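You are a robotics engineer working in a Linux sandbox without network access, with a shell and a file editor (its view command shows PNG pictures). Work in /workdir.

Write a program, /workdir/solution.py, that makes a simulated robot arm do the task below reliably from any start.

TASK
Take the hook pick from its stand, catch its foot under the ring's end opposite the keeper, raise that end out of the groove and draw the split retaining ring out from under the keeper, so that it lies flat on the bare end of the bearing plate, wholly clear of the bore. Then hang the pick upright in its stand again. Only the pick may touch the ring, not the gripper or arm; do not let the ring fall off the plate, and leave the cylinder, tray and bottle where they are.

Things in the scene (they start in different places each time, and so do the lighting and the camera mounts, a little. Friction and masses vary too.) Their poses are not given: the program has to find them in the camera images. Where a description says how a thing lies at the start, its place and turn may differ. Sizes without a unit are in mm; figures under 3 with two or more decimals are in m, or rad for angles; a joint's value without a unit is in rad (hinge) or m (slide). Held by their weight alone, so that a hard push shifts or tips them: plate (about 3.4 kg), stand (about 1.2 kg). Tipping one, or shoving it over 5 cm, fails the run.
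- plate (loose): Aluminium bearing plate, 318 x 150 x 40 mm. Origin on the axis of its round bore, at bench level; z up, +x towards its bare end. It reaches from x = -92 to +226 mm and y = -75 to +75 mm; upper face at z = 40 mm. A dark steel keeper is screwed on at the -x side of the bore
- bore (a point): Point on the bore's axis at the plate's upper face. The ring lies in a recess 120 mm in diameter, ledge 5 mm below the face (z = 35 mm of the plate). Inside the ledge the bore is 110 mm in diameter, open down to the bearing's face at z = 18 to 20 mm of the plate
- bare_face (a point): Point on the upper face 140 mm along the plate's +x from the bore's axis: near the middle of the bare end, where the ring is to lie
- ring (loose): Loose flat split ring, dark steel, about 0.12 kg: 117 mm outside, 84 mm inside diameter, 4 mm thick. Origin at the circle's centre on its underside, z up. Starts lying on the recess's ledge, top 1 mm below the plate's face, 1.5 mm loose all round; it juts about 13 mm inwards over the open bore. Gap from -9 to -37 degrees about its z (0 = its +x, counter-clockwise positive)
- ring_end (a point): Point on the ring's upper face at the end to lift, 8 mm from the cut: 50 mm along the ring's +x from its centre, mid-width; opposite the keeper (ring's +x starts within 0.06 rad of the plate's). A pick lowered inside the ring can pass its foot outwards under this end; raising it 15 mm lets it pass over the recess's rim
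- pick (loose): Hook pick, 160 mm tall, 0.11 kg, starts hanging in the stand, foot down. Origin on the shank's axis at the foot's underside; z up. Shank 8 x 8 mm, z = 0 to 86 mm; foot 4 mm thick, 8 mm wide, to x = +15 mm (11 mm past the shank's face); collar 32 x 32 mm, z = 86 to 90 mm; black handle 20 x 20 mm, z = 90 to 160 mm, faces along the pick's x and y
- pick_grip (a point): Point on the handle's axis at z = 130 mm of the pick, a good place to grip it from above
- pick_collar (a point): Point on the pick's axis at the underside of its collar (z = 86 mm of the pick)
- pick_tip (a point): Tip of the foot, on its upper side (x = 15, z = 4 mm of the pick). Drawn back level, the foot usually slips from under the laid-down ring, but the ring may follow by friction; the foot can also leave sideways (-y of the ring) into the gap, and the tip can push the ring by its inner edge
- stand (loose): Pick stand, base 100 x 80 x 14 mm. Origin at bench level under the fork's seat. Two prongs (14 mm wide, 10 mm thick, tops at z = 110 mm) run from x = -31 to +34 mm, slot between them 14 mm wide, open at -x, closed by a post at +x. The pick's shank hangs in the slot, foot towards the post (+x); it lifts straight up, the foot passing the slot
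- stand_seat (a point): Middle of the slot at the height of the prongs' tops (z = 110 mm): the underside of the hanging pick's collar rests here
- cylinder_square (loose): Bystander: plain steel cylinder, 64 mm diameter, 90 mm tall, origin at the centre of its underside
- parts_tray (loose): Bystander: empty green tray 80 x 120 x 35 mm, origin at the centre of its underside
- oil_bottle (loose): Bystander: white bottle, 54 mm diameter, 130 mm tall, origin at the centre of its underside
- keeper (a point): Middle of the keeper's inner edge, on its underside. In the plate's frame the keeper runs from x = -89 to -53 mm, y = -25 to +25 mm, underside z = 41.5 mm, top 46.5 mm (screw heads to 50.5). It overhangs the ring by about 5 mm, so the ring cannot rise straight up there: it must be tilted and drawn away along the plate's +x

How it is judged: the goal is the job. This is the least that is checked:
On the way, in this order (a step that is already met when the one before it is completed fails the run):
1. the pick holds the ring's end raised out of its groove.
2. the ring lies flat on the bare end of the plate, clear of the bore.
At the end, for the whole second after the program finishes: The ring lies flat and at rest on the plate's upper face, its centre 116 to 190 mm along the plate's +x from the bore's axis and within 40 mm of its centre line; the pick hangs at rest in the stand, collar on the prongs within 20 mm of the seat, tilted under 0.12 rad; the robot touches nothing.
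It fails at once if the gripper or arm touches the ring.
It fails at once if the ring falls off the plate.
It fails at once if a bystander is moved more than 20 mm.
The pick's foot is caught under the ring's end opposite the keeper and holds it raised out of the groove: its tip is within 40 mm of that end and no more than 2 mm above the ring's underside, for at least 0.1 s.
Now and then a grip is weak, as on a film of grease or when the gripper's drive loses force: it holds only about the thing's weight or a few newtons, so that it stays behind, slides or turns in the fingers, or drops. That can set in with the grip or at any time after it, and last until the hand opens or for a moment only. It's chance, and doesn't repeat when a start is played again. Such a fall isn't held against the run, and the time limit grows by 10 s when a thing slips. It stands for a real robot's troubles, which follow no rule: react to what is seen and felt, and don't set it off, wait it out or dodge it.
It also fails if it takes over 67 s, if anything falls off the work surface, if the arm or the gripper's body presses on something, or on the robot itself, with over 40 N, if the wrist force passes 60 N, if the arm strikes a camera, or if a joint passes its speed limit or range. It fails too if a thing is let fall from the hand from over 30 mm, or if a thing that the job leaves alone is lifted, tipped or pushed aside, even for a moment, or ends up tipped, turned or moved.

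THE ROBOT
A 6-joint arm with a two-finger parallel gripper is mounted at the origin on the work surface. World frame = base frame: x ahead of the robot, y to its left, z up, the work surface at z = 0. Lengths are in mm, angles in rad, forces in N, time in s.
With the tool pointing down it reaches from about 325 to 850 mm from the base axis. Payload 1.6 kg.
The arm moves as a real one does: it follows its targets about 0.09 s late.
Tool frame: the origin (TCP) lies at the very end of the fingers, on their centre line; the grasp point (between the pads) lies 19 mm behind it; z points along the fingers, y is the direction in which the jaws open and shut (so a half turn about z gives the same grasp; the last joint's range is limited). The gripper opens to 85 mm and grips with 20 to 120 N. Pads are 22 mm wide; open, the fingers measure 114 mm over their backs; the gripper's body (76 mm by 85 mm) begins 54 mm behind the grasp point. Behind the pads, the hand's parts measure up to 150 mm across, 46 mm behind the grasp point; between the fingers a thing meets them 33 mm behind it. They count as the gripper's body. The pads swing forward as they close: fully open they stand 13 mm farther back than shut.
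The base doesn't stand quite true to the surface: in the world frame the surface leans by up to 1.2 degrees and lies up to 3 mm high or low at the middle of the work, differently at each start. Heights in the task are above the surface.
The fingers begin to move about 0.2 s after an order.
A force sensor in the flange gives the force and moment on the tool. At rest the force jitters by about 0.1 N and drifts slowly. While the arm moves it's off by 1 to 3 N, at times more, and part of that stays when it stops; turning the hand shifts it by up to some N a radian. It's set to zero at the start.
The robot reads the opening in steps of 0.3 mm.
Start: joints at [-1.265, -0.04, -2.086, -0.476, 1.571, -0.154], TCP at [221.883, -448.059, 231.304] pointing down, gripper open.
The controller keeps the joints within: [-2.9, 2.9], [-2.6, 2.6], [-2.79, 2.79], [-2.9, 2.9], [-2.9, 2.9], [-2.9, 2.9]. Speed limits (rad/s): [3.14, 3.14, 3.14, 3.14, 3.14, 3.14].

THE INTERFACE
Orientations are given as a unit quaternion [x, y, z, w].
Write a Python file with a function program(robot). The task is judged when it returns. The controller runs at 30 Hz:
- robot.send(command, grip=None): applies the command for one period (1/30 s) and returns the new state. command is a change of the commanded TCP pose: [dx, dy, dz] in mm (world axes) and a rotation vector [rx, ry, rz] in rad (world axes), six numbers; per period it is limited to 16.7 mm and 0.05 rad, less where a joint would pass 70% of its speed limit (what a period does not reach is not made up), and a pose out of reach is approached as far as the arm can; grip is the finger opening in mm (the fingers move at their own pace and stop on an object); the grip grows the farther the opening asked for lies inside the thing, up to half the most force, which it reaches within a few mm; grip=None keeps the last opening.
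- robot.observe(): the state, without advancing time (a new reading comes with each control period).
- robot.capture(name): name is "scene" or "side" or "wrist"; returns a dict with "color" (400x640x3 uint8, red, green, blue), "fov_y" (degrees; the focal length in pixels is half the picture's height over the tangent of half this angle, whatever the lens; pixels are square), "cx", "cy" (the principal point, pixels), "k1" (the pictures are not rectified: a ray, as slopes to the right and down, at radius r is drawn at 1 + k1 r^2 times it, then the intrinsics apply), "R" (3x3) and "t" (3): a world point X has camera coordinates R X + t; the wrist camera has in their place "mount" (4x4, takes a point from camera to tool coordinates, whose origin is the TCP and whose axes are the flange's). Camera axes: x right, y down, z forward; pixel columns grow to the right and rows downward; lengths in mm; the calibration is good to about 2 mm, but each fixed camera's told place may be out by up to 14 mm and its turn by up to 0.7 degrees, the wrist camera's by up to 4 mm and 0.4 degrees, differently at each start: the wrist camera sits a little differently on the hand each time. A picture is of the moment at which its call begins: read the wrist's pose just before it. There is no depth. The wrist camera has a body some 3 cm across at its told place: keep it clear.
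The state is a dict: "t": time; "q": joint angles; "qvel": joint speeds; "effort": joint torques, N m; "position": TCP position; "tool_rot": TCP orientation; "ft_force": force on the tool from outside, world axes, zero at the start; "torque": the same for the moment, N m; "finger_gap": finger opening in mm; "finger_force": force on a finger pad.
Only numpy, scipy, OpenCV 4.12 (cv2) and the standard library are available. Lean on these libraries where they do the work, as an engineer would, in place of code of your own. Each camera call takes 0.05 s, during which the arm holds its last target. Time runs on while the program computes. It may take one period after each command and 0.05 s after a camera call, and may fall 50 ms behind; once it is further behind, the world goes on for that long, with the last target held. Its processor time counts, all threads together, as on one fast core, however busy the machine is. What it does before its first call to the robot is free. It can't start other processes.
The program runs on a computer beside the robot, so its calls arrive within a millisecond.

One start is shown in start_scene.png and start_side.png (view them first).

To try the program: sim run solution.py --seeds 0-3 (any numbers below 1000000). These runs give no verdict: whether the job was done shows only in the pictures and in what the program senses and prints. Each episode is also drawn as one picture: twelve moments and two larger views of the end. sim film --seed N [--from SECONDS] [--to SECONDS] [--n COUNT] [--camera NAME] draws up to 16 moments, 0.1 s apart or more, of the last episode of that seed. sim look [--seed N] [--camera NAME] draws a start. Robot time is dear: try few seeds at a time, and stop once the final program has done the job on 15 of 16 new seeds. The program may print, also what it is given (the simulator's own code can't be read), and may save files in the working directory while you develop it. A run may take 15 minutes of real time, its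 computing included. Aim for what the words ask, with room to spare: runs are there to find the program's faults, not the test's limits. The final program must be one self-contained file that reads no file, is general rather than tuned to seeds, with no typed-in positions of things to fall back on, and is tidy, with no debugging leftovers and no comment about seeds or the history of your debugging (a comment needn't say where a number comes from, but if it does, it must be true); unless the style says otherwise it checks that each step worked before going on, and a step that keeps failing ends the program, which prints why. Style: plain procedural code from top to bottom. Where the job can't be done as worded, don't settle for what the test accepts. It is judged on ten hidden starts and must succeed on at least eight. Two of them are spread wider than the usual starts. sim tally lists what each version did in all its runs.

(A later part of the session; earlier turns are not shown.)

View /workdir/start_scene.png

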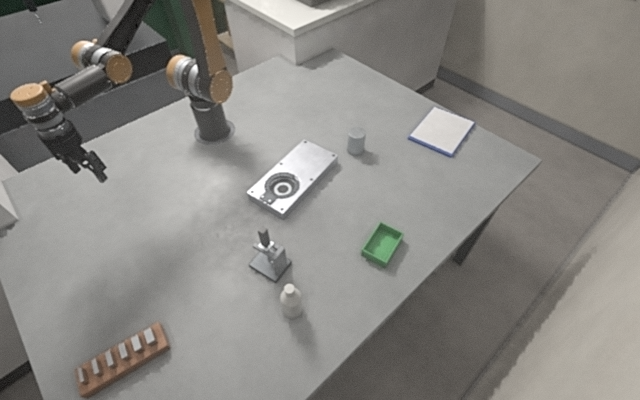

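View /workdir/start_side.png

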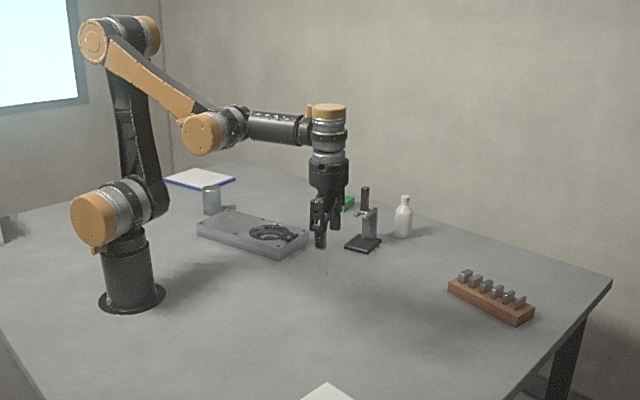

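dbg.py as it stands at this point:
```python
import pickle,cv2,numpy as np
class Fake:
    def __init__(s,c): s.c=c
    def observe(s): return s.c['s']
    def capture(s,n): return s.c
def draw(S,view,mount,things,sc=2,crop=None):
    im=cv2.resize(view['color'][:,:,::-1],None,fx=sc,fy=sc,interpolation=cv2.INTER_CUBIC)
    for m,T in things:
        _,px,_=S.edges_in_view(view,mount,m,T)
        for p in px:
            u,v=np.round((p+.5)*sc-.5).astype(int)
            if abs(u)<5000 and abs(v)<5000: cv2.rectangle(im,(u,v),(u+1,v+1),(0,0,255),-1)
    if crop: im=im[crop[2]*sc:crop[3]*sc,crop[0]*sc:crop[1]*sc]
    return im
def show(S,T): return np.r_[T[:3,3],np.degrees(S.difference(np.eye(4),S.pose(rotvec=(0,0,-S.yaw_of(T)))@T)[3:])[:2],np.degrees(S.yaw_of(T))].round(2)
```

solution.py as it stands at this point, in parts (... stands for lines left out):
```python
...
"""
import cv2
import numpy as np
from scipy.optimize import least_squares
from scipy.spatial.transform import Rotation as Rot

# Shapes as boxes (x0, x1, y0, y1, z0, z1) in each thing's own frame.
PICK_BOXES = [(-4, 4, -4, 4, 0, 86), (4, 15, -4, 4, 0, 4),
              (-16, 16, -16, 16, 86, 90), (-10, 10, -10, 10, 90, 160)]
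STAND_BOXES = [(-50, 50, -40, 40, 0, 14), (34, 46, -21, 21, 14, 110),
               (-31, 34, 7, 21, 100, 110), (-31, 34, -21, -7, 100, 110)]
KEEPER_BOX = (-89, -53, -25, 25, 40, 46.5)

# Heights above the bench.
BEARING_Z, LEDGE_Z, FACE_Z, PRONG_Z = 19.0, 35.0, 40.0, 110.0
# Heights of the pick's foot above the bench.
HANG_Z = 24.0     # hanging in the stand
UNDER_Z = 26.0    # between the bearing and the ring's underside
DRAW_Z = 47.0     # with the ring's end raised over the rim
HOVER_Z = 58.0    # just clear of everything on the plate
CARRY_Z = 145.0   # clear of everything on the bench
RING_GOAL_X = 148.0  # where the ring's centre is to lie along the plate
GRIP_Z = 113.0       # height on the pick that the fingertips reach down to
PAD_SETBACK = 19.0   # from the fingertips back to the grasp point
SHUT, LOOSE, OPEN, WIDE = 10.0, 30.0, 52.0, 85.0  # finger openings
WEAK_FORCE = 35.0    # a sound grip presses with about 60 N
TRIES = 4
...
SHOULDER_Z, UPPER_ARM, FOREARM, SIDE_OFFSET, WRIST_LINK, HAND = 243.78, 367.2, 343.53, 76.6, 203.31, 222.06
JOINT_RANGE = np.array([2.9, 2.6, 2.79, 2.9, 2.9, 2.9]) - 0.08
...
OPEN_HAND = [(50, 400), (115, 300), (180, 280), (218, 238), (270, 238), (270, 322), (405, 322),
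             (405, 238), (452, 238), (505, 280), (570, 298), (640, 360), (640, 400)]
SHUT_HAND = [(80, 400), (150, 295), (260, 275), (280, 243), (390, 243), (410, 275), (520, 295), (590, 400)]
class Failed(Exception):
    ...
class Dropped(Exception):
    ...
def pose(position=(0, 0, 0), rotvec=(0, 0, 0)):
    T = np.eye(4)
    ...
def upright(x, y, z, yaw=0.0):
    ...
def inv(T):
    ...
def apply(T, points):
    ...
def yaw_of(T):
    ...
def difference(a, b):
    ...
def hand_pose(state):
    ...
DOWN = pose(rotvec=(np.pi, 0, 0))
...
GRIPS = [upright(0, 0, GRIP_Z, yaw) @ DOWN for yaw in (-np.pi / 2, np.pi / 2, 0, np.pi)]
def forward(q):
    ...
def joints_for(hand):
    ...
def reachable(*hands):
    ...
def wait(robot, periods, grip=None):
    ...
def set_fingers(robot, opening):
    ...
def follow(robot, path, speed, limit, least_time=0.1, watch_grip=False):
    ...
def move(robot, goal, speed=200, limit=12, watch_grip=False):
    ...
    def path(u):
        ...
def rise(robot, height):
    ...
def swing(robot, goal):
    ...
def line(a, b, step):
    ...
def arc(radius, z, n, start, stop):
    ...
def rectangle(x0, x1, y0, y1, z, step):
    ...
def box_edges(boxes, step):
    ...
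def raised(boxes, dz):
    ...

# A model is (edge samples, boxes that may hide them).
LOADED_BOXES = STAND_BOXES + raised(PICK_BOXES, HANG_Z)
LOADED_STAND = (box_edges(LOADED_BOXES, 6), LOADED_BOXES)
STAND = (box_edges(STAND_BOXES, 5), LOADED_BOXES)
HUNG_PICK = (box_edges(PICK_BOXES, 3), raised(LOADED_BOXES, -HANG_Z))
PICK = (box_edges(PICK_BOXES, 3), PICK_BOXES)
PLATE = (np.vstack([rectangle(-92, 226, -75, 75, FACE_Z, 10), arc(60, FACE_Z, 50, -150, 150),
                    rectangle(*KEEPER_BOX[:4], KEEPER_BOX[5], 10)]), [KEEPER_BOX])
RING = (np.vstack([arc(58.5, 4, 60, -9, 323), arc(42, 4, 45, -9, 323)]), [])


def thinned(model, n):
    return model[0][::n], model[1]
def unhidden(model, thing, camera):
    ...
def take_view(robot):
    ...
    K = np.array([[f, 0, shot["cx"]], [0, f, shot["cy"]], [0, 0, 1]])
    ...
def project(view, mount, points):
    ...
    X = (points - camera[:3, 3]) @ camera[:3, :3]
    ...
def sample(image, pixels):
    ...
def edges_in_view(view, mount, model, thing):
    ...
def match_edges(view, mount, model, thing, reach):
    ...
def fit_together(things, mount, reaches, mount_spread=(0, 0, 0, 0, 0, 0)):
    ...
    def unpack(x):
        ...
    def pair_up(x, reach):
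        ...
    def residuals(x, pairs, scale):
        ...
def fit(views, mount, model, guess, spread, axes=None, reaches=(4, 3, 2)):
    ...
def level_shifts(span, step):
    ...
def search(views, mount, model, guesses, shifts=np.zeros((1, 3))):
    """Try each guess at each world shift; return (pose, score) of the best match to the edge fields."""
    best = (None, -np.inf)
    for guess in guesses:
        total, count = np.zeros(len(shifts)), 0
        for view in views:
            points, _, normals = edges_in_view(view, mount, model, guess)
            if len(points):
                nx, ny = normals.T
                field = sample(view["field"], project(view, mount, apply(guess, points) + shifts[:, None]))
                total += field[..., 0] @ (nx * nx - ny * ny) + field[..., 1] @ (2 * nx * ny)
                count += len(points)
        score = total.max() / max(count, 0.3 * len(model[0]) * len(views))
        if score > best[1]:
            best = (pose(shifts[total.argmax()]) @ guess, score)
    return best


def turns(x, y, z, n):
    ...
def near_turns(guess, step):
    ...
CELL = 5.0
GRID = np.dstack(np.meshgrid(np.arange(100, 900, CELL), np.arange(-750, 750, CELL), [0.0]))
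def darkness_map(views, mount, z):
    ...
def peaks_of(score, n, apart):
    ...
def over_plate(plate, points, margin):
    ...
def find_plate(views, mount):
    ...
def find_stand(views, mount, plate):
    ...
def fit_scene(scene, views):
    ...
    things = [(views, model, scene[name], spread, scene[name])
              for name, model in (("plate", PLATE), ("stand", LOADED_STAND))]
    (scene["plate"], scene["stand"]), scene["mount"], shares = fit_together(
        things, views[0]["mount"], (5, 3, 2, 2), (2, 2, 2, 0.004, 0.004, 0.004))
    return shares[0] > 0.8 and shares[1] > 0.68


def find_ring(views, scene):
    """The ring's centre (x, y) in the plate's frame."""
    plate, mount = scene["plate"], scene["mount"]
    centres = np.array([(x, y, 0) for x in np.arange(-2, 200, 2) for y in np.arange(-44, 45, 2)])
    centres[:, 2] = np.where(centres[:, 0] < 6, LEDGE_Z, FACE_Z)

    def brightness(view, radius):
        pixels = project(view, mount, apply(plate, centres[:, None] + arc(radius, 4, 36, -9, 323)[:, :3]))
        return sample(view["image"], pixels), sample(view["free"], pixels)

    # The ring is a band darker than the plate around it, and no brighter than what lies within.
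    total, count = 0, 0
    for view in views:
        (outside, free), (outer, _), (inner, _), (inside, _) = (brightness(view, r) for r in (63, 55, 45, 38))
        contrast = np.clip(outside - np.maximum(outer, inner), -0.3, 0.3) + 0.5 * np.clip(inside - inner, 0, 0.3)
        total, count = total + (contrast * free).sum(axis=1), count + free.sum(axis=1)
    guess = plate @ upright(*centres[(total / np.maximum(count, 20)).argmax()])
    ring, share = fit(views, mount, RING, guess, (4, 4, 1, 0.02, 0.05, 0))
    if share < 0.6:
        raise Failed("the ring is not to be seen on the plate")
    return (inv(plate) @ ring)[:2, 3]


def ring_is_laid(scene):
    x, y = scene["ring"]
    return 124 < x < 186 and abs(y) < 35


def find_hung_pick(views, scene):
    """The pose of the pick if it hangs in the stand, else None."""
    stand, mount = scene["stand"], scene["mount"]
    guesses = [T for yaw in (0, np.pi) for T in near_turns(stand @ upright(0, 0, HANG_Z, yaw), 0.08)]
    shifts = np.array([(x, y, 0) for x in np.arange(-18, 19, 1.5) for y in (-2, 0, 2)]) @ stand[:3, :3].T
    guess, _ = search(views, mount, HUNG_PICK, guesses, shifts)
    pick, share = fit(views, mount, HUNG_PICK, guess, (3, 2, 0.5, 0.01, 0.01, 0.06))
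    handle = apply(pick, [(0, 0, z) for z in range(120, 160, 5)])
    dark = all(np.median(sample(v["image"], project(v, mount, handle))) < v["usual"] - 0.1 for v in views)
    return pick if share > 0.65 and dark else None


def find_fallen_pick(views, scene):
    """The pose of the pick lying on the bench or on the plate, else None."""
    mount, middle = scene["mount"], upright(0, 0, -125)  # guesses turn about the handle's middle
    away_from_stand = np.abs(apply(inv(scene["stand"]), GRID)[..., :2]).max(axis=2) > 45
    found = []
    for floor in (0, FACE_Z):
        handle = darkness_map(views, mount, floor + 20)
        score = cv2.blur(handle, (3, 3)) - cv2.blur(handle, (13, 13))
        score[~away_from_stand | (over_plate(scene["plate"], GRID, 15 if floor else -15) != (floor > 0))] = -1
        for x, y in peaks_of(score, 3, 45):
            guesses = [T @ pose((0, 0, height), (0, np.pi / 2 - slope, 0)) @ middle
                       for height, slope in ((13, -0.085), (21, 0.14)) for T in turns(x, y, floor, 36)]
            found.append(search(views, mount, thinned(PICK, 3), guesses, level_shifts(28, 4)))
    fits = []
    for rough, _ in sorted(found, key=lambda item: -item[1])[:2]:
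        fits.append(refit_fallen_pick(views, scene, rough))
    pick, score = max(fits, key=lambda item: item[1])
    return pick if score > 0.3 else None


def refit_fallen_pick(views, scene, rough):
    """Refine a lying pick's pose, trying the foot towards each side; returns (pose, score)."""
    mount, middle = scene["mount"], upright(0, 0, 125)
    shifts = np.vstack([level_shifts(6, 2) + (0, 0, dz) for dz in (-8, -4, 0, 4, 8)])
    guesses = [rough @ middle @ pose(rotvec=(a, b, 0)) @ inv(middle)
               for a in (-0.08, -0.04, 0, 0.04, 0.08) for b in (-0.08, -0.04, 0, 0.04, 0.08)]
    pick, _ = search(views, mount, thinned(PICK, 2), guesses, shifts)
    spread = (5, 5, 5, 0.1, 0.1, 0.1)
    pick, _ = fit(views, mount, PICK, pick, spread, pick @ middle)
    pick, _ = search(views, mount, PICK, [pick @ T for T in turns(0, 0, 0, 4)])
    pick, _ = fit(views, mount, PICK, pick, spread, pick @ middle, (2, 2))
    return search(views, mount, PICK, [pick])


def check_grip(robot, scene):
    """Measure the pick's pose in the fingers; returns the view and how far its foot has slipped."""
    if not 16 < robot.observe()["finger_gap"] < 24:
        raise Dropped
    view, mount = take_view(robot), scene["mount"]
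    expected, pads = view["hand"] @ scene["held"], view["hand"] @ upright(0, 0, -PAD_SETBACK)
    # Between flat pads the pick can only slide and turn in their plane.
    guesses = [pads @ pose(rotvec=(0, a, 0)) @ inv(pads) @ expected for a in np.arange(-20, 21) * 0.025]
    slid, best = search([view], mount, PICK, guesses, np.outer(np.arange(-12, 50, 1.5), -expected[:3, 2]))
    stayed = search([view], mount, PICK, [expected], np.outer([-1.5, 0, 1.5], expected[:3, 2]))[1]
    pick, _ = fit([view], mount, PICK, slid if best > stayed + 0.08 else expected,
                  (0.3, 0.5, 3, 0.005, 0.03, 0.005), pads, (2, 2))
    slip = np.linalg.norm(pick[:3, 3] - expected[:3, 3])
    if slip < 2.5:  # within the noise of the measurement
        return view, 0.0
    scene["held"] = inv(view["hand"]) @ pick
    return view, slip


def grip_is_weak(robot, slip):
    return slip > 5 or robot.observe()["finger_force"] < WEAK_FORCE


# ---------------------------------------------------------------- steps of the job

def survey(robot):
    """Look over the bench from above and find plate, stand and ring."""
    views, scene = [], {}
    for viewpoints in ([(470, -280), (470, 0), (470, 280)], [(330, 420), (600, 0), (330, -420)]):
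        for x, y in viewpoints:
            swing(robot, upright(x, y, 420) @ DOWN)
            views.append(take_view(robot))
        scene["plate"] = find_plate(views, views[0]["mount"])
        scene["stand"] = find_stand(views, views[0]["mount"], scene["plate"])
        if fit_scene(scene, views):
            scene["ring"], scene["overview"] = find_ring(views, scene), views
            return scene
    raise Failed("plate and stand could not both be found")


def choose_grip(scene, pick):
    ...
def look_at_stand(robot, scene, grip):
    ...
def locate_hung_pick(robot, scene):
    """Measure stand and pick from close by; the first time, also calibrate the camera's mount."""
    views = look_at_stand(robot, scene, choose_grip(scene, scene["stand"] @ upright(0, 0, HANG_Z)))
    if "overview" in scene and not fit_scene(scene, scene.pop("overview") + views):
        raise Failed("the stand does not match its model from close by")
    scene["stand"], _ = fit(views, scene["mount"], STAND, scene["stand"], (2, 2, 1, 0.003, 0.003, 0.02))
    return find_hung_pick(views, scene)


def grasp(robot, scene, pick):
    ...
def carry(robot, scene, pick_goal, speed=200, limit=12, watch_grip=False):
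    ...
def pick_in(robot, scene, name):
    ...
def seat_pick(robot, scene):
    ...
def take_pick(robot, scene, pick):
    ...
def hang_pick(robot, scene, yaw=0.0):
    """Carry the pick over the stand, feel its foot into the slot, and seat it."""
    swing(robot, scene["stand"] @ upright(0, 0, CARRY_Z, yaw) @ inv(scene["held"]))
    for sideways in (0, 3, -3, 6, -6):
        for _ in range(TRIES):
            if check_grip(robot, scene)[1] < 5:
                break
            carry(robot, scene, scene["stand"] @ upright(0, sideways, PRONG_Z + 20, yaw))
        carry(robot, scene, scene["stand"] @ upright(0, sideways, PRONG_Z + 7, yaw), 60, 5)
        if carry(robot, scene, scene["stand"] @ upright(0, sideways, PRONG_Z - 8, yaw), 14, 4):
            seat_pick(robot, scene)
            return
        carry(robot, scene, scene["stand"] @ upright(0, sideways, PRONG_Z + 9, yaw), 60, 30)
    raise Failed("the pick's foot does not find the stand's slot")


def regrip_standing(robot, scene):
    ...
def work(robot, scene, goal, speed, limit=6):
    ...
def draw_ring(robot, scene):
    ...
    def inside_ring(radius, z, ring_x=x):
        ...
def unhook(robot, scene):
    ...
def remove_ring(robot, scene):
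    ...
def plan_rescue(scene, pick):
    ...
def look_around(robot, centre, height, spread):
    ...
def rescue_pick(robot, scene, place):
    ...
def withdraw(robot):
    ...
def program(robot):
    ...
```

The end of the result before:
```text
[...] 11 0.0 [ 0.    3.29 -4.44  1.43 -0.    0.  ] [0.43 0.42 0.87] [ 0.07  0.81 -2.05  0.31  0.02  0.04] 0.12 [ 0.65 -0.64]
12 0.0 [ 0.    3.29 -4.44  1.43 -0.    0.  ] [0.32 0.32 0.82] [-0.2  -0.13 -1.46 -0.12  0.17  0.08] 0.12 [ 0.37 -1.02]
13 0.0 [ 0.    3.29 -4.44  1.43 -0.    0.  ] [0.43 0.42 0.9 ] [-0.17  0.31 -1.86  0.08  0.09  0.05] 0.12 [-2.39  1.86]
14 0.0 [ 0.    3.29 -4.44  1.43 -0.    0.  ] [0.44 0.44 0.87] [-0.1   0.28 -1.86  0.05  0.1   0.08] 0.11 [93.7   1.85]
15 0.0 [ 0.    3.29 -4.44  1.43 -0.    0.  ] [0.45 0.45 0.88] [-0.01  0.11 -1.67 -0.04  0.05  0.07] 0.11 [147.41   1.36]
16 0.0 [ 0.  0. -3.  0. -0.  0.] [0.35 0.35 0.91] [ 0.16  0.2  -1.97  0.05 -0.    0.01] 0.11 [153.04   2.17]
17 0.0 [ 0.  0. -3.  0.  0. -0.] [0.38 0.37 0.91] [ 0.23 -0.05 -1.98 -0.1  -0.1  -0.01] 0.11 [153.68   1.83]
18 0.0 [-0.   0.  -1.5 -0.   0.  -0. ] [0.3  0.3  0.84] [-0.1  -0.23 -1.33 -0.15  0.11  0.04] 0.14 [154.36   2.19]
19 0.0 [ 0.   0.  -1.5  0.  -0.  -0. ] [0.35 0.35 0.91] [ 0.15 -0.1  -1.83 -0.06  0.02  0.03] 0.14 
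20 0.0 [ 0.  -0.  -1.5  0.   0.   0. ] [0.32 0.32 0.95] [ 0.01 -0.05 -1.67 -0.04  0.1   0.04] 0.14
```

```bash
cd /workdir; cat > t3.py <<'E'
import solution as S,time,sys
from dbg import *
rows=[]
for f in ('d/r_396834.pkl','d/r_388458.pkl'):
    caps,log=pickle.load(open(f,'rb')); V=[S.take_view(Fake(c)) for c in caps];sc={}
    sc['plate']=S.find_plate(V[:3],V[0]['mount']);sc['stand']=S.find_stand(V[:3],V[0]['mount'],sc['plate'])
    S.fit_scene(sc,V[:3]);S.fit_scene(sc,V[:5])
    h=S.inv(S.GRIPS[0]);r=[];r2=[]
    for i in (6,7,9,17):
        r.append(draw(S,V[i],sc['mount'],[(S.PICK,V[i]['hand']@h)],6,(295,375,180,255)))
        r2.append(draw(S,V[i],sc['mount'],[],6,(295,375,180,255)))
    rows+=[np.hstack(r),np.hstack(r2)]
cv2.imwrite('m.png',np.clip(np.vstack(rows)*1.4,0,255))
E
python3 t3.py
```

View /workdir/m.png

```text
[ WARN:0@7.331] global loadsave.cpp:1063 imwrite_ Unsupported depth image for selected encoder is fallbacked to CV_8U.
```

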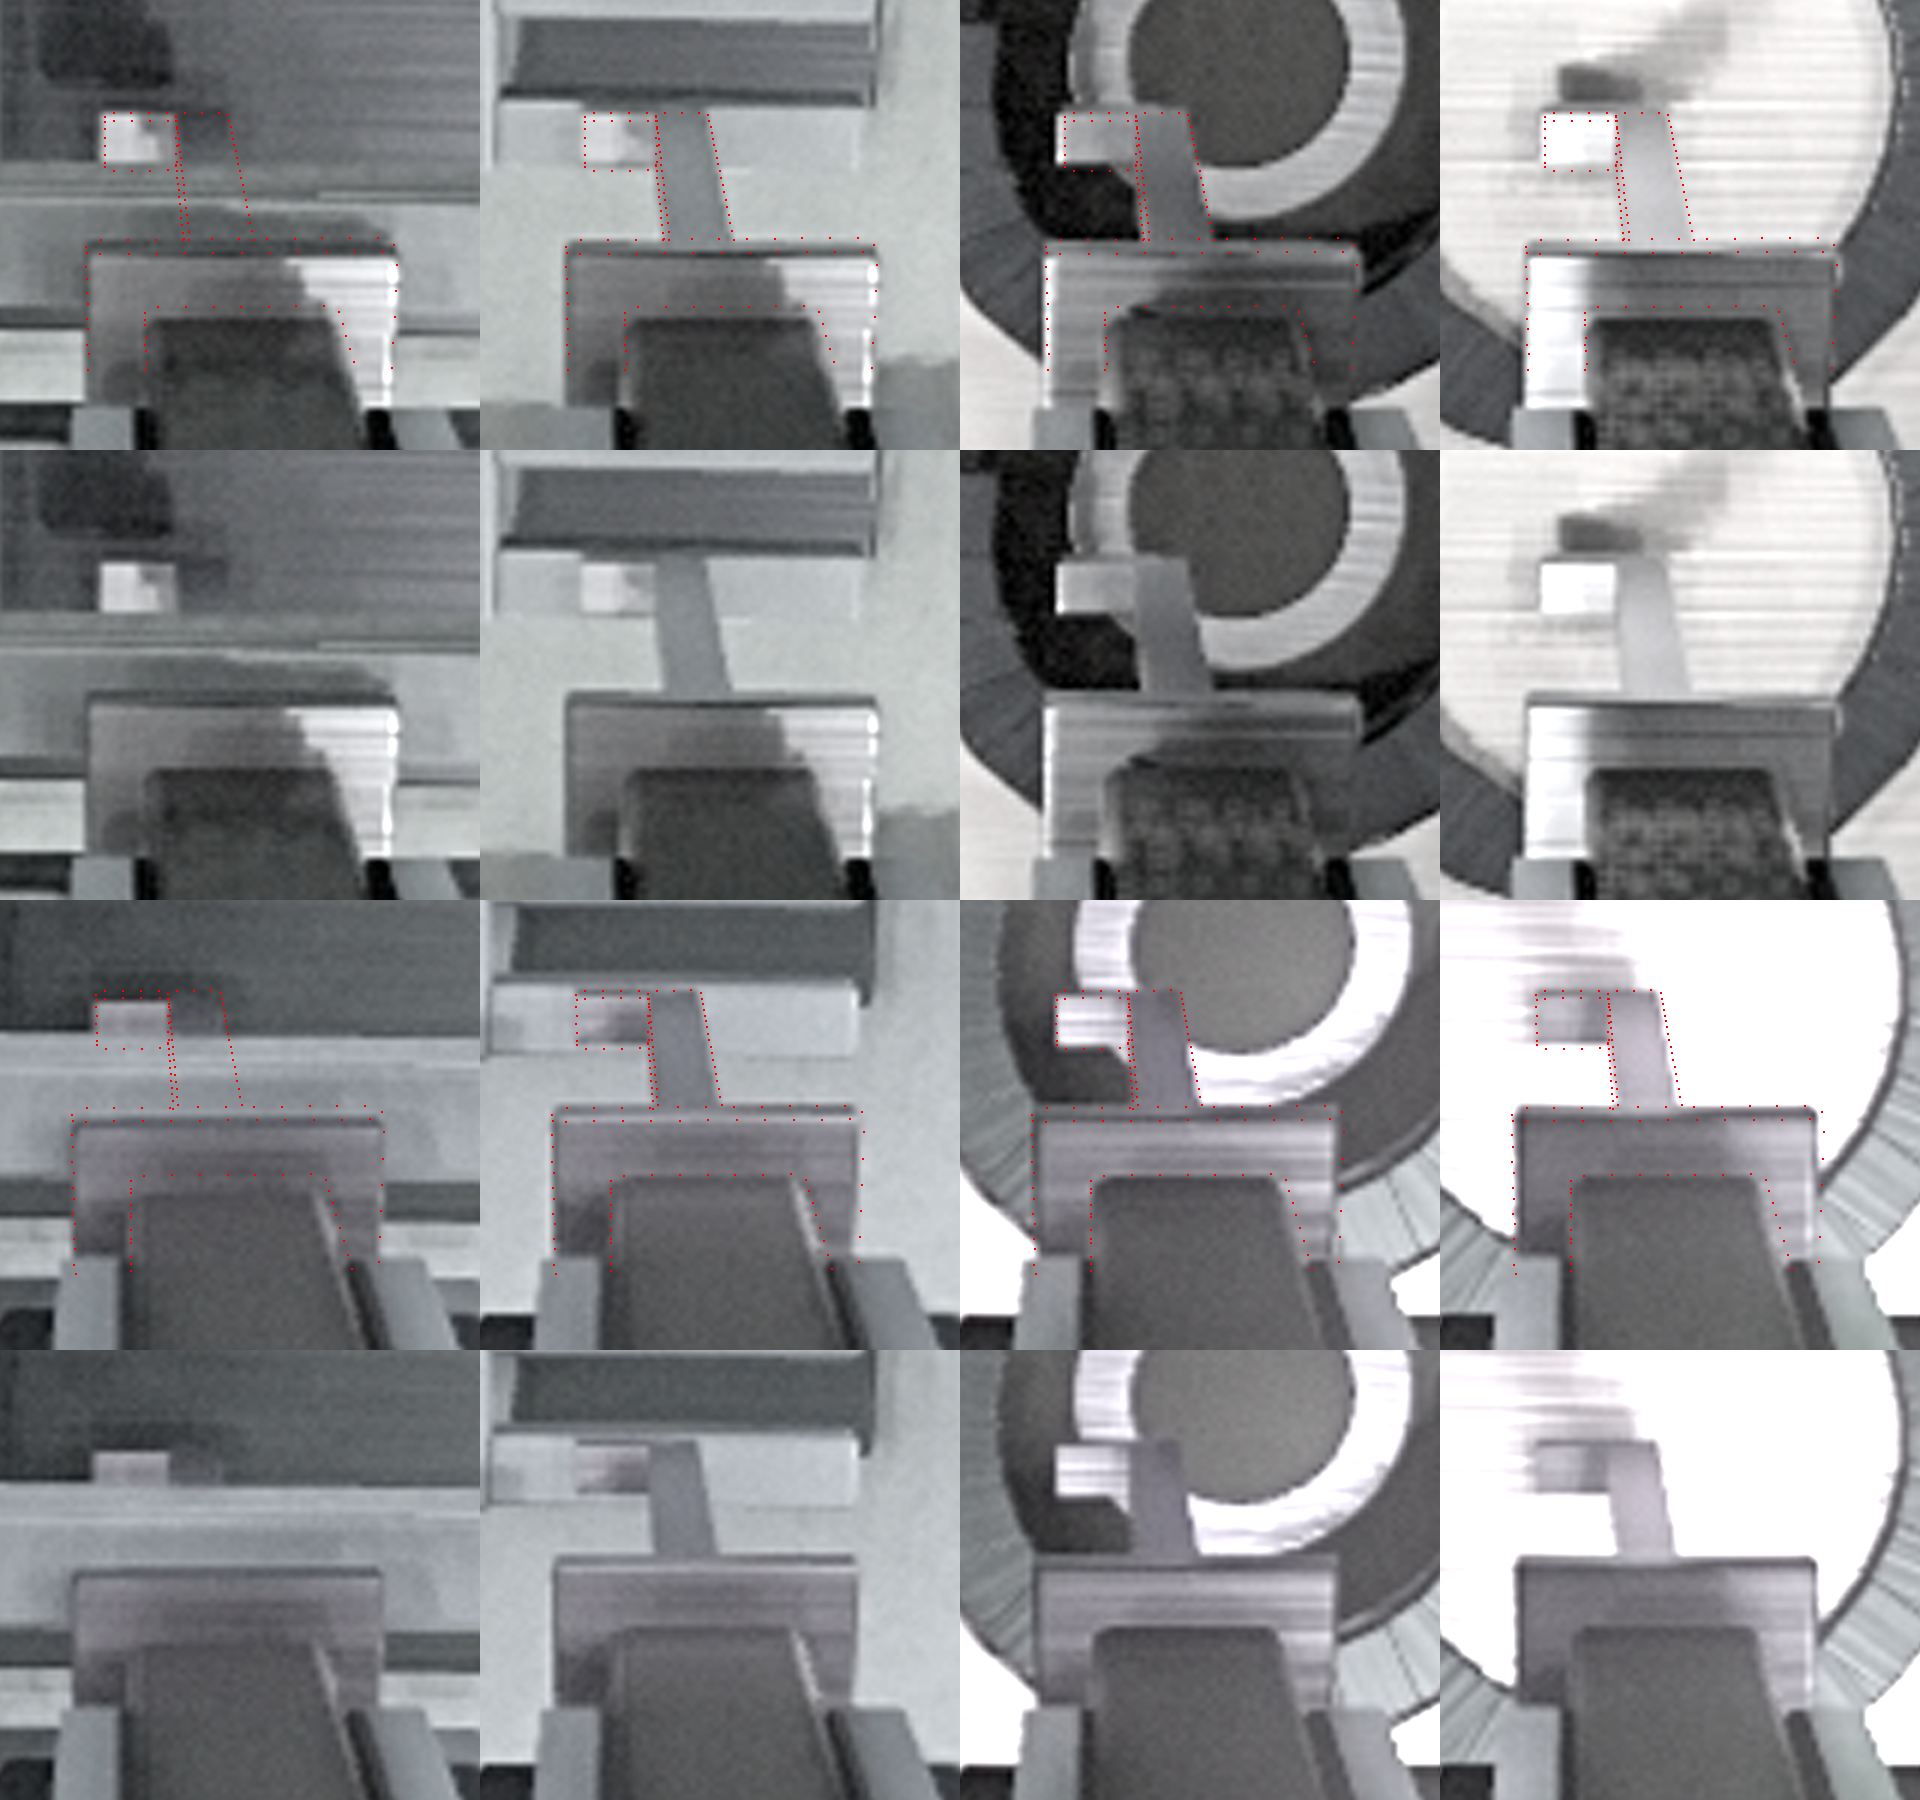

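```bash
cd /workdir; python3 - <<'E'
s=open('solution.py').read()
s=s.replace('''PICK_BOXES = [(-4, 4, -4, 4, 0, 86), (4, 15, -4, 4, 0, 4),
              (-16, 16, -16, 16, 86, 90), (-10, 10, -10, 10, 90, 160)]
''','''SHANK, FOOT, COLLAR = (-4, 4, -4, 4, 0, 86), (4, 15, -4, 4, 0, 4), (-16, 16, -16, 16, 86, 90)
HANDLE = (-9.3, 9.3, -9.3, 9.3, 90.5, 159.5)  # its rounded edges make it look a little under size
PICK_BOXES = [SHANK, FOOT, COLLAR, HANDLE]
''')
s=s.replace('''PLATE = (np.vstack(''','''# From the hand the shank is foreshortened and often hidden, so collar and handle count for more.
HELD_PICK = (np.vstack([box_edges([SHANK], 9), box_edges([FOOT], 3), box_edges([COLLAR, HANDLE], 1.5)]), PICK_BOXES)
PLATE = (np.vstack(''')
a=s.index('def check_grip');b=s.index('def grip_is_weak')
s=s[:a]+s[a:b].replace('mount, PICK,','mount, HELD_PICK,').replace("slip < 2.5","slip < 3")+s[b:]
s=s.replace('max(count, 0.3 * len(model[0]) * len(views))','max(count, 0.2 * len(model[0]) * len(views))')
a=s.index('def find_ring');b=s.index('def ring_is_laid')
s=s[:a]+'''def find_ring(views, scene):
    """The ring's centre (x, y) in the plate's frame."""
    plate, mount = scene["plate"], scene["mount"]
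    centres = np.array([(x, y, FACE_Z + 2) for x in np.arange(10, 200, 2.5) for y in np.arange(-40, 41, 2.5)])
    circles = [centres[:, None] + arc(radius, 4, 40, -9, 323)[:, :3] for radius in (63, 55, 45)]
    # Once out of the groove, the ring shows as a dark band on the plate's bright face.
    on_face = np.hypot(circles[1][..., 0], circles[1][..., 1]) > 63
    score = 0
    for view in views:
        pixels = [project(view, mount, apply(plate, circle)) for circle in circles]
        outside, outer, inner = (sample(view["image"], p) for p in pixels)
        contrast = np.clip((outside - np.maximum(outer, inner)) / 0.3, -1, 1)
        score = score + (contrast * on_face * sample(view["free"], pixels[0])).sum(axis=1) / len(views)
    guess = centres[score.argmax()] if score.max() > 7 else (0, 0, LEDGE_Z)
    ring, share = fit(views, mount, RING, plate @ upright(*guess), (5, 4, 2, 0.02, 0.08, 0), reaches=(7, 4, 2))
    if share < 0.6:
        raise Failed("the ring is not to be seen on the plate")
    return (inv(plate) @ ring)[:2, 3]


'''+s[b:]
s=s.replace('''    guesses = [T for yaw in (0, np.pi) for T in near_turns(stand @ upright(0, 0, HANG_Z, yaw), 0.08)]
''','''    guesses = near_turns(stand @ upright(0, 0, HANG_Z, scene["hung_yaw"]), 0.08)
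''')
s=s.replace('''views, scene = [], {}''','''views, scene = [], {"hung_yaw": 0.0}  # the pick starts with its foot towards the post''')
s=s.replace('''    swing(robot, scene["stand"] @ upright(0, 0, CARRY_Z, yaw) @ inv(scene["held"]))
''','''    swing(robot, scene["stand"] @ upright(0, 0, CARRY_Z, yaw) @ inv(scene["held"]))
    scene["hung_yaw"] = yaw
''')
open('solution.py','w').write(s)
E
sed -i "s/sc={}/sc={'hung_yaw':0}/" t2.py; sed 's/^    guess = centres\[score/    print("ringscore",round(score.max(),1),centres[score.argmax()],end=" ")\n&/' solution.py > s_dbg.py; sed 's/import solution/import s_dbg/' t2.py > t2d.py; OMP_NUM_THREADS=1 python3 t2d.py
```

```text
ik 3.141931159689193e-13
ringscore 2.8 [10.   2.5 42. ] True [0.76 0.25] 2.059887525
[ 454.71 -431.61   -3.25    0.55    1.02  -25.55]
[ 454.85 -430.87   -3.95    0.68    0.85  -25.92] 0.9143518518518519
[ 1.55 -0.18 24.29 -0.13 -0.38  0.61]
[-0.   -1.    1.09 -0.5   0.   -0.  ]
6 0.0 [-0.  0.  0. -0. -0.  0.] [0.43 0.43 0.92] [ 0.25 -0.48  0.66 -0.23 -0.03 -0.15] 0.12 
7 0.0 [ 0.   0.   1.5 -0.  -0.   0. ] [0.5  0.5  0.97] [ 0.28  0.21  0.52  0.05 -0.03 -0.16] 0.15 
ringscore 2.9 [17.5  7.5 42. ] 8 0.0 [-0.  -0.   1.5 -0.   0.   0. ] [0.48 0.48 0.97] [ 0.39 -1.19  0.93 -0.51 -0.1  -0.03] 0.14 [ 0.78 -0.45]
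ringscore 3.4 [ 42.5 -40.   42. ] 9 0.0 [ 0.  -0.   1.5 -0.   0.   0. ] [0.42 0.42 0.94] [ 0.36 -0.52  0.69 -0.22 -0.11 -0.1 ] 0.12 [ 0.64 -0.82]
ringscore 3.7 [ 40. -40.  42.] 10 0.0 [-0.   0.   1.5 -0.   0.   0. ] [0.47 0.47 0.97] [ 0.39 -0.72  0.68 -0.3  -0.1  -0.09] 0.12 [ 0.49 -1.32]
ringscore 3.7 [ 37.5 -40.   42. ] 11 0.0 [-0.    3.27 -1.46  1.43  0.    0.  ] [0.37 0.37 0.91] [ 0.32 -0.6   0.56 -0.24 -0.18 -0.04] 0.12 [ 1.05 -0.9 ]
ringscore 3.6 [ 15. -10.  42.] 12 0.0 [-0.    3.27 -1.46  1.43  0.    0.  ] [0.36 0.35 0.94] [ 0.33 -0.9   0.95 -0.4  -0.27 -0.06] 0.15 [-0.98  0.2 ]
ringscore 14.9 [45.  0. 42.] 13 0.0 [-0.    3.27  0.04  1.43  0.    0.  ] [0.38 0.37 0.89] [ 0.21 -0.23  0.63 -0.12 -0.06 -0.07] 0.13 [44.75 -1.06]
ringscore 20.5 [92.5  0.  42. ] 14 0.0 [-0.    3.27 -1.46  1.43  0.    0.  ] [0.42 0.41 0.87] [ 0.25 -0.26  0.7  -0.14  0.   -0.09] 0.13 [92.5  -0.46]
ringscore 30.2 [150.   -2.5  42. ] 15 0.0 [-0.    3.27 -1.46  1.43  0.    0.  ] [0.43 0.42 0.91] [ 0.21  0.49  0.04  0.17 -0.06 -0.09] 0.15 [148.69  -0.93]
ringscore 28.0 [155.  -5.  42.] 16 0.0 [-0.    3.27 -1.46  1.43  0.    0.  ] [0.47 0.44 0.94] [ 0.3   0.02  0.28 -0.05 -0.08 -0.13] 0.14 [153.26  -0.31]
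ringscore 30.0 [157.5  -5.   42. ] 17 0.0 [-0.  0. -0. -0.  0.  0.] [0.48 0.48 0.99] [ 0.28 -0.64  0.66 -0.38  0.02 -0.13] 0.14 [155.73  -1.21]
ringscore 38.5 [155.   0.  42.] 18 0.0 [-0.  0. -0.  0. -0. -0.] [0.46 0.46 0.92] [ 0.25 -1.01  0.97 -0.5   0.05 -0.12] 0.14 [155.19  -0.98]
19 0.0 [-0.  -0.   1.5 -0.   0.  -0. ] [0.49 0.49 0.96] [ 0.32 -0.74  0.98 -0.41 -0.03 -0.15] 0.14 
20 0.0 [-0.  -0.   1.5 -0.  -0.   0. ] [0.48 0.48 0.99] [ 0.24 -0.51  0.8  -0.29  0.   -0.14] 0.14 
21 0.0 [ 0.   0.   1.5 -0.   0.   0. ] [0.39 0.39 0.9 ] [ 0.27 -0.55  0.7  -0.28 -0.06 -0.12] 0.12 
ik 3.1397107136399427e-13
ringscore 0.2 [10.  0. 42.] True [0.29 0.38] 1.7806066099999995
[464.21 414.46  -0.69  -0.34   1.51  -1.  ]
[463.61 414.48  -1.39  -0.16   1.28  -1.11] 0.9470046082949308
[ 2.    0.43 23.85 -0.32 -0.29  0.71]
[-0.   -0.14  0.46 -0.29  0.   -0.  ]
6 0.0 [ -0.    51.18 -35.91  22.92   0.     0.  ] [0.26 0.25 0.87] [ 0.13  0.66  0.25  0.27  0.1  -0.04] 0.15 
7 0.0 [-0.    3.29 -4.45  1.43  0.    0.  ] [0.41 0.4  0.91] [-0.03  1.07 -1.41  0.33  0.19 -0.19] 0.14 
ringscore 0.8 [10.  5. 42.] 8 0.0 [-0.   0.  -1.5  0.   0.  -0. ] [0.51 0.51 0.98] [-0.09 -0.07 -1.72 -0.07  0.08  0.02] 0.15 [ 0.29 -0.64]
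ringscore 0.9 [147.5   5.   42. ] 9 0.0 [-0.    3.29 -4.45  1.43  0.    0.  ] [0.47 0.47 0.98] [-0.01  0.31 -2.33  0.12  0.07 -0.02] 0.15 [ 0.51 -0.95]
ringscore 0.8 [147.5   5.   42. ] 10 0.0 [-0.    3.29 -4.45  1.43  0.    0.  ] [0.5  0.49 0.98] [-0.16  0.61 -2.54  0.21 -0.   -0.01] 0.16 [ 0.43 -1.18]
ringscore 1.0 [147.5   5.   42. ] 11 0.0 [-0.    3.29 -2.95  1.43  0.    0.  ] [0.49 0.47 0.91] [-0.03  0.48 -2.08  0.18  0.02  0.11] 0.18 [ 0.74 -0.88]
ringscore 3.8 [10.  -7.5 42. ] 12 0.0 [-0.    6.57 -5.81  2.86  0.    0.  ] [0.42 0.41 0.85] [-0.11  0.22 -1.91  0.07  0.09  0.11] 0.18 [-0.01 -1.11]
ringscore 13.4 [45.  0. 42.] 13 0.0 [-0.    3.29 -4.45  1.43  0.    0.  ] [0.49 0.47 0.92] [-0.26  0.45 -2.15  0.17  0.11  0.08] 0.15 [43.59  0.6 ]
ringscore 20.3 [97.5  0.  42. ] 14 0.0 [-0.    3.29 -4.45  1.43  0.    0.  ] [0.5  0.48 0.89] [-0.2   0.36 -1.86  0.1   0.1   0.12] 0.17 [94.    1.44]
ringscore 29.4 [150.   0.  42.] 15 0.0 [-0.    3.29 -4.45  1.43  0.    0.  ] [0.51 0.5  0.89] [-0.08  0.22 -1.25  0.04  0.05  0.23] 0.17 [147.62   1.01]
ringscore 30.6 [155.   0.  42.] 16 0.0 [-0.    3.29 -4.45  1.43  0.    0.  ] [0.42 0.4  0.92] [ 0.    0.42 -1.01  0.13  0.1   0.17] 0.16 [153.53   1.82]
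ringscore 30.0 [155.   -2.5  42. ] 17 3.4 [ 0.  0. -3.  0.  0. -0.] [0.45 0.43 0.97] [ 0.04  0.53 -3.37  0.14  0.04 -0.06] 0.18 [153.79   1.58]
ringscore 35.7 [155.   0.  42.] 18 0.0 [-0.    3.29 -4.45  1.43  0.    0.  ] [0.41 0.41 0.92] [-0.07 -0.18 -1.06 -0.08  0.06  0.12] 0.13 [154.35   2.02]
19 0.0 [-0.    9.86 -5.59  4.3   0.    0.  ] [0.4  0.39 0.92] [ 0.01  0.13 -1.52 -0.04  0.19 -0.16] 0.15 
20 0.0 [ 0.  -0.  -1.5  0.   0.   0. ] [0.39 0.39 0.92] [-0.08  0.76 -1.02  0.19  0.22 -0.17] 0.14
```

```bash
cd /workdir; sed -i 's/best > stayed + 0.08/best > stayed + 0.05/' solution.py; cat > wrap.py <<'E'

_inner = program
def program(robot):
    import pickle, traceback, sys
    np.set_printoptions(suppress=True,precision=1,linewidth=200)
    G=globals(); marks={}
    def show(T): return np.r_[T[:3,3],np.degrees(difference(np.eye(4),pose(rotvec=(0,0,-yaw_of(T)))@T)[3:5]),np.degrees(yaw_of(T))]
    def trace(name,fmt=None,start=False):
        f=G[name]
        def g(*a,**k):
            marks.setdefault(name,[]).append(robot.observe()['t'])
            if start: print(f"{robot.observe()['t']:.1f} > {name}")
            r=f(*a,**k)
            m=fmt(r,a) if fmt else None
            if m is not None: print(f"{robot.observe()['t']:.1f}   {name}",m)
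            return r
        G[name]=g
    for n in 'take_pick remove_ring unhook hang_pick rescue_pick regrip_standing'.split(): trace(n,start=True)
    for n in 'seat_pick draw_ring'.split(): trace(n)
    trace('fit_scene',lambda r,a:(r,show(a[0]['plate']),show(a[0]['stand'])))
    trace('find_hung_pick',lambda r,a:'none' if r is None else show(inv(a[1]['stand'])@r))
    trace('find_ring',lambda r,a:r)
    trace('refit_fallen_pick',lambda r,a:(r[0][:3,3],r[0][:3,2]*10,r[0][:3,0]*10,r[1]))
    trace('check_grip',lambda r,a:(round(r[1],1),show(a[1]['grip']@a[1]['held'])) if r[1] else None)
    trace('follow',lambda r,a:None if r else ('stopped',robot.observe()['position']))
    class W:
        caps=[]; log=[]; want=85; done=set(); low=False
        def observe(s): return robot.observe()
        def send(s,c,grip=None):
            if grip is not None: s.want=grip
            g=s.want; t=robot.observe()['t']
            for i,(name,delay,dur,opening) in enumerate(FAULTS):
                if name in marks and i not in s.done and t>=marks[name][0]+delay:
                    if s.want>25 or t>marks[name][0]+delay+dur: s.done.add(i)
                    else: g=opening
            st=robot.send(c,g); s.log.append((np.array(c),g,st))
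            low=s.want<20 and st['finger_gap']<21.5 and st['finger_force']<35
            if low and not s.low: print(f"{t:.1f}   low force")
            s.low=low
            return st
        def capture(s,n):
            st=robot.observe(); c=robot.capture(n); d=dict(c); d['s']=st; d['name']=n; s.caps.append(d); return c
    w=W()
    try: _inner(w)
    except Exception: print(traceback.format_exc())
    tag=int(abs(robot.capture('scene')['t'][0])*1000); print('tag',tag)
    pickle.dump((w.caps,w.log),open(f'd/{NAME}_{tag}.pkl','wb'))
E
cat > go.sh <<'E'
# usage: go.sh name seeds faults
(cat solution.py; echo "NAME='$1'; FAULTS=${3:-[]}"; cat wrap.py) > dev.py; sim run dev.py --seeds $2
E
bash go.sh a 1-3,5
```

```text
seed 1: ran (43.38 s, 0.69 s of it while the program computed)
  peaks (forces smoothed over 0.04 s; joint_speed as a share of its limit): {'wrist_N': 4.08, 'joint_speed': 0.28}
  printed:
    4.5   fit_scene (True, array([563.2,  60.6,   0.5,   0.2,  -0.5, 106.4]), array([ 484.3, -309.7,    2.3,   -0.1,    0.2,    1.9]))
    4.6   find_ring [0.4 0.3]
    7.9   fit_scene (True, array([564.1,  56.8,   1.1,   0.2,  -0.3, 106.4]), array([ 485. , -312.6,    2.1,    0.3,   -0.1,    1.4]))
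    7.9   find_hung_pick [-3.2 -0.6 24.3 -0.1  0.7 -2.5]
    7.9 > take_pick
    9.7   low force
    10.0   follow ('stopped', array([ 483.6, -314.2,  143.5]))
    The grip on the pick is poor: putting it back to grip it again.
    10.1   check_grip (np.float64(5.0), array([ 0.6,  2.7, -4.7,  0.8, -0.2, -0.1]))
    14.1   find_hung_pick [-3.8 -0.4 24.1 -0.5  0.7 -3.4]
    14.1 > take_pick
    16.3   check_grip (np.float64(3.3), array([ 0.5,  2.7, -1.2,  1.3, -0.2, -0.1]))
    17.6 > remove_ring
    21.7   check_grip (np.float64(3.0), array([ 0.3, -0.1, -0. ,  0. ,  0.1,  0.1]))
    26.3   find_ring [37.6  0.2]
    27.7   find_ring [90.  1.]
    29.1   find_ring [148.5   0.3]
    29.1 > unhook
    31.2   find_ring [153.9   0.5]
    31.9 > hang_pick
    38.9   follow ('stopped', array([ 486.4, -313.8,  138.9]))
    42.0   find_hung_pick [ 0.3 -1.6 24.3 -0.7  0.3 -3.4]
    Done: the ring lies on the bare end and the pick hangs in its stand.
    tag 418284
seed 2: ran (49.98 s, 0.59 s of it while the program computed)
  peaks (forces smoothed over 0.04 s; joint_speed as a share of its limit): {'wrist_N': 6.01, 'joint_speed': 0.57}
  printed:
    4.4   fit_scene (True, array([560.5, -26.6,  -1.9,   0.1,  -0.9,  75. ]), array([449.6, 318.6,   2.7,   1. ,   0.6, -18.1]))
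    4.5   find_ring [0.3 0.4]
    7.8   fit_scene (True, array([561.6, -25.9,  -1.8,  -0.2,  -1. ,  75. ]), array([450.2, 319.9,   2.9,   1.2,   0.9, -18.1]))
    7.8   find_hung_pick [ 1.1 -0.1 23.9 -0.3 -0.  -0.3]
    7.8 > take_pick
    10.0   check_grip (np.float64(5.8), array([-0.4,  5. ,  0.2,  2.4,  0.1,  0. ]))
    The grip on the pick is poor: putting it back to grip it again.
    11.8   follow ('stopped', array([453.8, 321.5, 139.5]))
    14.9   find_hung_pick [ 1.   1.3 23.9 -0.8 -0.2  0.8]
    14.9 > take_pick
    18.5 > remove_ring
    26.4   check_grip (np.float64(3.7), array([ 0.1,  1.6, -3.3,  0.8, -0.2, -0.1]))
    27.0   find_ring [36.7  1.2]
    28.4   find_ring [90.6  1.6]
    29.8   find_ring [148.4   1.5]
    29.8 > unhook
    30.5   check_grip (np.float64(8.7), array([ 0.1, 10.3, -3.3,  4.5,  0.1, -0. ]))
    30.5 > regrip_standing
    The grip on the pick is poor: standing it down to grip it again.
    33.8   check_grip (np.float64(18.7), array([  0.9, -19. ,  -2.1,  -8.2,  -0.4,  -0.1]))
    37.1   find_ring [157.8   7.9]
    37.8 > hang_pick
    41.6   follow ('stopped', array([452.7, 318.3, 226.7]))
    43.2   follow ('stopped', array([454.6, 321.1, 226.9]))
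    44.9   follow ('stopped', array([452.1, 315. , 226.3]))
    46.6   follow ('stopped', array([455.2, 324.2, 226.9]))
    48.3   follow ('stopped', array([450.3, 313. , 225.9]))
    Stopped: the pick's foot does not find the stand's slot.
    tag 393473
seed 3: ran (36.44 s, 0.64 s of it while the program computed)
  peaks (forces smoothed over 0.04 s; joint_speed as a share of its limit): {'wrist_N': 4.75, 'joint_speed': 0.36}
  printed:
    4.5   fit_scene (True, array([436.1, -85.6,  -3.9,  -0.5,  -0.3,  93. ]), array([ 543.2, -257. ,   -2.2,    0.2,   -1.4,    0.6]))
    4.5   find_ring [ 0.7 -0.3]
    7.7   fit_scene (True, array([435.8, -85.2,  -4.5,  -0.8,  -0.2,  93. ]), array([ 542.8, -256.7,   -3.9,    0.2,   -1.5,    0.5]))
    7.7   find_hung_pick [-3.3 -0.2 23.8 -0.3  0.5 -0.6]
    7.7 > take_pick
    9.9   check_grip (np.float64(3.1), array([ 0.2,  2.7, -1.9,  1.1,  0.1,  0.1]))
    11.2 > remove_ring
    19.1   find_ring [36.5 -1.2]
    20.6   check_grip (np.float64(3.0), array([ 0.2,  0.3, -0.1,  0. ,  0.2,  0.1]))
    20.9   find_ring [90.2  0.9]
    22.3   find_ring [149.2   1.5]
    22.3 > unhook
    24.4   find_ring [153.2   1.3]
    25.1 > hang_pick
    31.9   follow ('stopped', array([ 541.3, -258.1,  133.8]))
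    35.1   find_hung_pick [-0.4  0.5 23.7  0.2  0.5 -1.2]
    Done: the ring lies on the bare end and the pick hangs in its stand.
    tag 390311
seed 5: ran (56.0 s, 1.85 s of it while the program computed)
  peaks (forces smoothed over 0.04 s; joint_speed as a share of its limit): {'wrist_N': 3.33, 'joint_speed': 0.45}
  printed:
    4.5   fit_scene (True, array([441.3, -59.4,  -3.8,   0.8,  -1.2,  82.1]), array([388. , 282.6,   3.1,   1.3,   0. , -13.6]))
    4.5   find_ring [ 0.2 -0.1]
    7.7   fit_scene (True, array([438.2, -59.4,  -4.2,   0.9,  -1.6,  82. ]), array([384.1, 283.1,   3.9,   1.6,   0.9, -13.6]))
    7.8   find_hung_pick [-1.8 -0.1 23.9 -0.1 -0.3  0.6]
    7.8 > take_pick
    10.0   check_grip (np.float64(44.8), array([ -1.9,  37. , -25.2,  16. ,   0.4,   0.1]))
    The grip on the pick is poor: putting it back to grip it again.
    13.3   find_hung_pick [-5.  -0.9 24.1 -0.4 -0.3  1.6]
    13.3 > take_pick
    15.5   check_grip (np.float64(43.4), array([ -1.2,  36.1, -23.5,  15.8,   0.2,   0. ]))
    The grip on the pick is poor: putting it back to grip it again.
    15.6   check_grip (np.float64(57.0), array([ -2.5,  75.7, -64.5,  25.7,   0.3,   0. ]))
    18.8   find_hung_pick [-7.4 -1.3 23.9 -0.2 -0.5  1.7]
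    18.8 > take_pick
    21.0   check_grip (np.float64(41.1), array([ -1.8,  34.3, -22.1,  15. ,   0.5,   0. ]))
    The grip on the pick is poor: putting it back to grip it again.
    21.1   check_grip (np.float64(3.6), array([ -3.3,  36.5, -24.5,  15.8,   1. ,   0.2]))
    24.3   find_hung_pick [-9.9 -2.5 23.8 -0.2 -0.3  4.4]
    24.3 > take_pick
    26.5   check_grip (np.float64(44.2), array([ -1.9,  36.6, -24.3,  15.9,   0.5,   0.1]))
    The grip on the pick is poor: putting it back to grip it again.
    26.6   check_grip (np.float64(40.6), array([ -2.4,  67.9, -50. ,  24.2,   0.3,   0.1]))
    26.7   check_grip (np.float64(3.0), array([ -1.8,  66.1, -47.7,  23.6,   0.3,  -0. ]))
    29.8   find_hung_pick [-12.   -3.4  24.   -0.2  -0.2   7. ]
    29.8 > take_pick
    32.0   check_grip (np.float64(41.8), array([ -1.5,  34.8, -22.6,  15.3,   0.4,  -0. ]))
    The grip on the pick is poor: putting it back to grip it again.
    32.1   check_grip (np.float64(42.9), array([ -2.4,  67.1, -50.9,  23.9,   0.3,  -0. ]))
    35.2   find_hung_pick [-15.7  -2.7  24.   -0.   -0.    7.2]
    35.2 > take_pick
    37.5   check_grip (np.float64(42.8), array([ -1.5,  34.5, -24.7,  15.1,   0.4,  -0.1]))
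    The grip on the pick is poor: putting it back to grip it again.
    37.5   check_grip (np.float64(41.2), array([ -2.4,  65.7, -51.6,  23.4,   0.4,  -0.3]))
    37.6   check_grip (np.float64(17.4), array([ -2.5,  49.3, -46. ,  19.2,   0.4,  -0.3]))
    37.6   check_grip (np.float64(56.1), array([ -2.8,  84.1, -89.9,  25.3,   0.4,  -0.2]))
    40.7   find_hung_pick [-18.1  -3.6  23.8  -0.3  -0.2   7.9]
    40.7 > take_pick
    43.0   check_grip (np.float64(44.5), array([ -1.3,  36.8, -24.6,  16. ,   0.3,   0. ]))
    The grip on the pick is poor: putting it back to grip it again.
    43.1   check_grip (np.float64(56.8), array([ -2.7,  76.2, -65.4,  25.7,   0.4,   0. ]))
    46.2   find_hung_pick none
    46.2 > rescue_pick
    50.8   refit_fallen_pick (array([ 343.6, -139.6,   27.5]), array([1.4, 9.9, 0. ]), array([-9.9,  1.4, -0.9]), np.float64(0.295556067055214))
    50.8   refit_fallen_pick (array([ 344.3, -205.5,   69.7]), array([10. ,  0.3, -0.3]), array([ 0.3,  0.4, 10. ]), np.float64(0.19277661454745837))
    54.6   refit_fallen_pick (array([ 506.9, -144.9,   43.2]), array([ 0.4, 10. ,  0.9]), array([ 1.6,  0.8, -9.8]), np.float64(0.27131177428405057))
    54.6   refit_fallen_pick (array([407.5, 376.1, -21.5]), array([ 1.8, -9.6,  2.3]), array([-0.8, -2.5, -9.6]), np.float64(0.15541133960759373))
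    Stopped: the fallen pick is not to be seen.
    tag 402082
seed 1 drawn, picture: /workdir/pics/film_13_1.png
seed 2 drawn, picture: /workdir/pics/film_13_2.png
seed 3 drawn, picture: /workdir/pics/film_13_3.png
seed 5 drawn, picture: /workdir/pics/film_13_5.png
4 run
```

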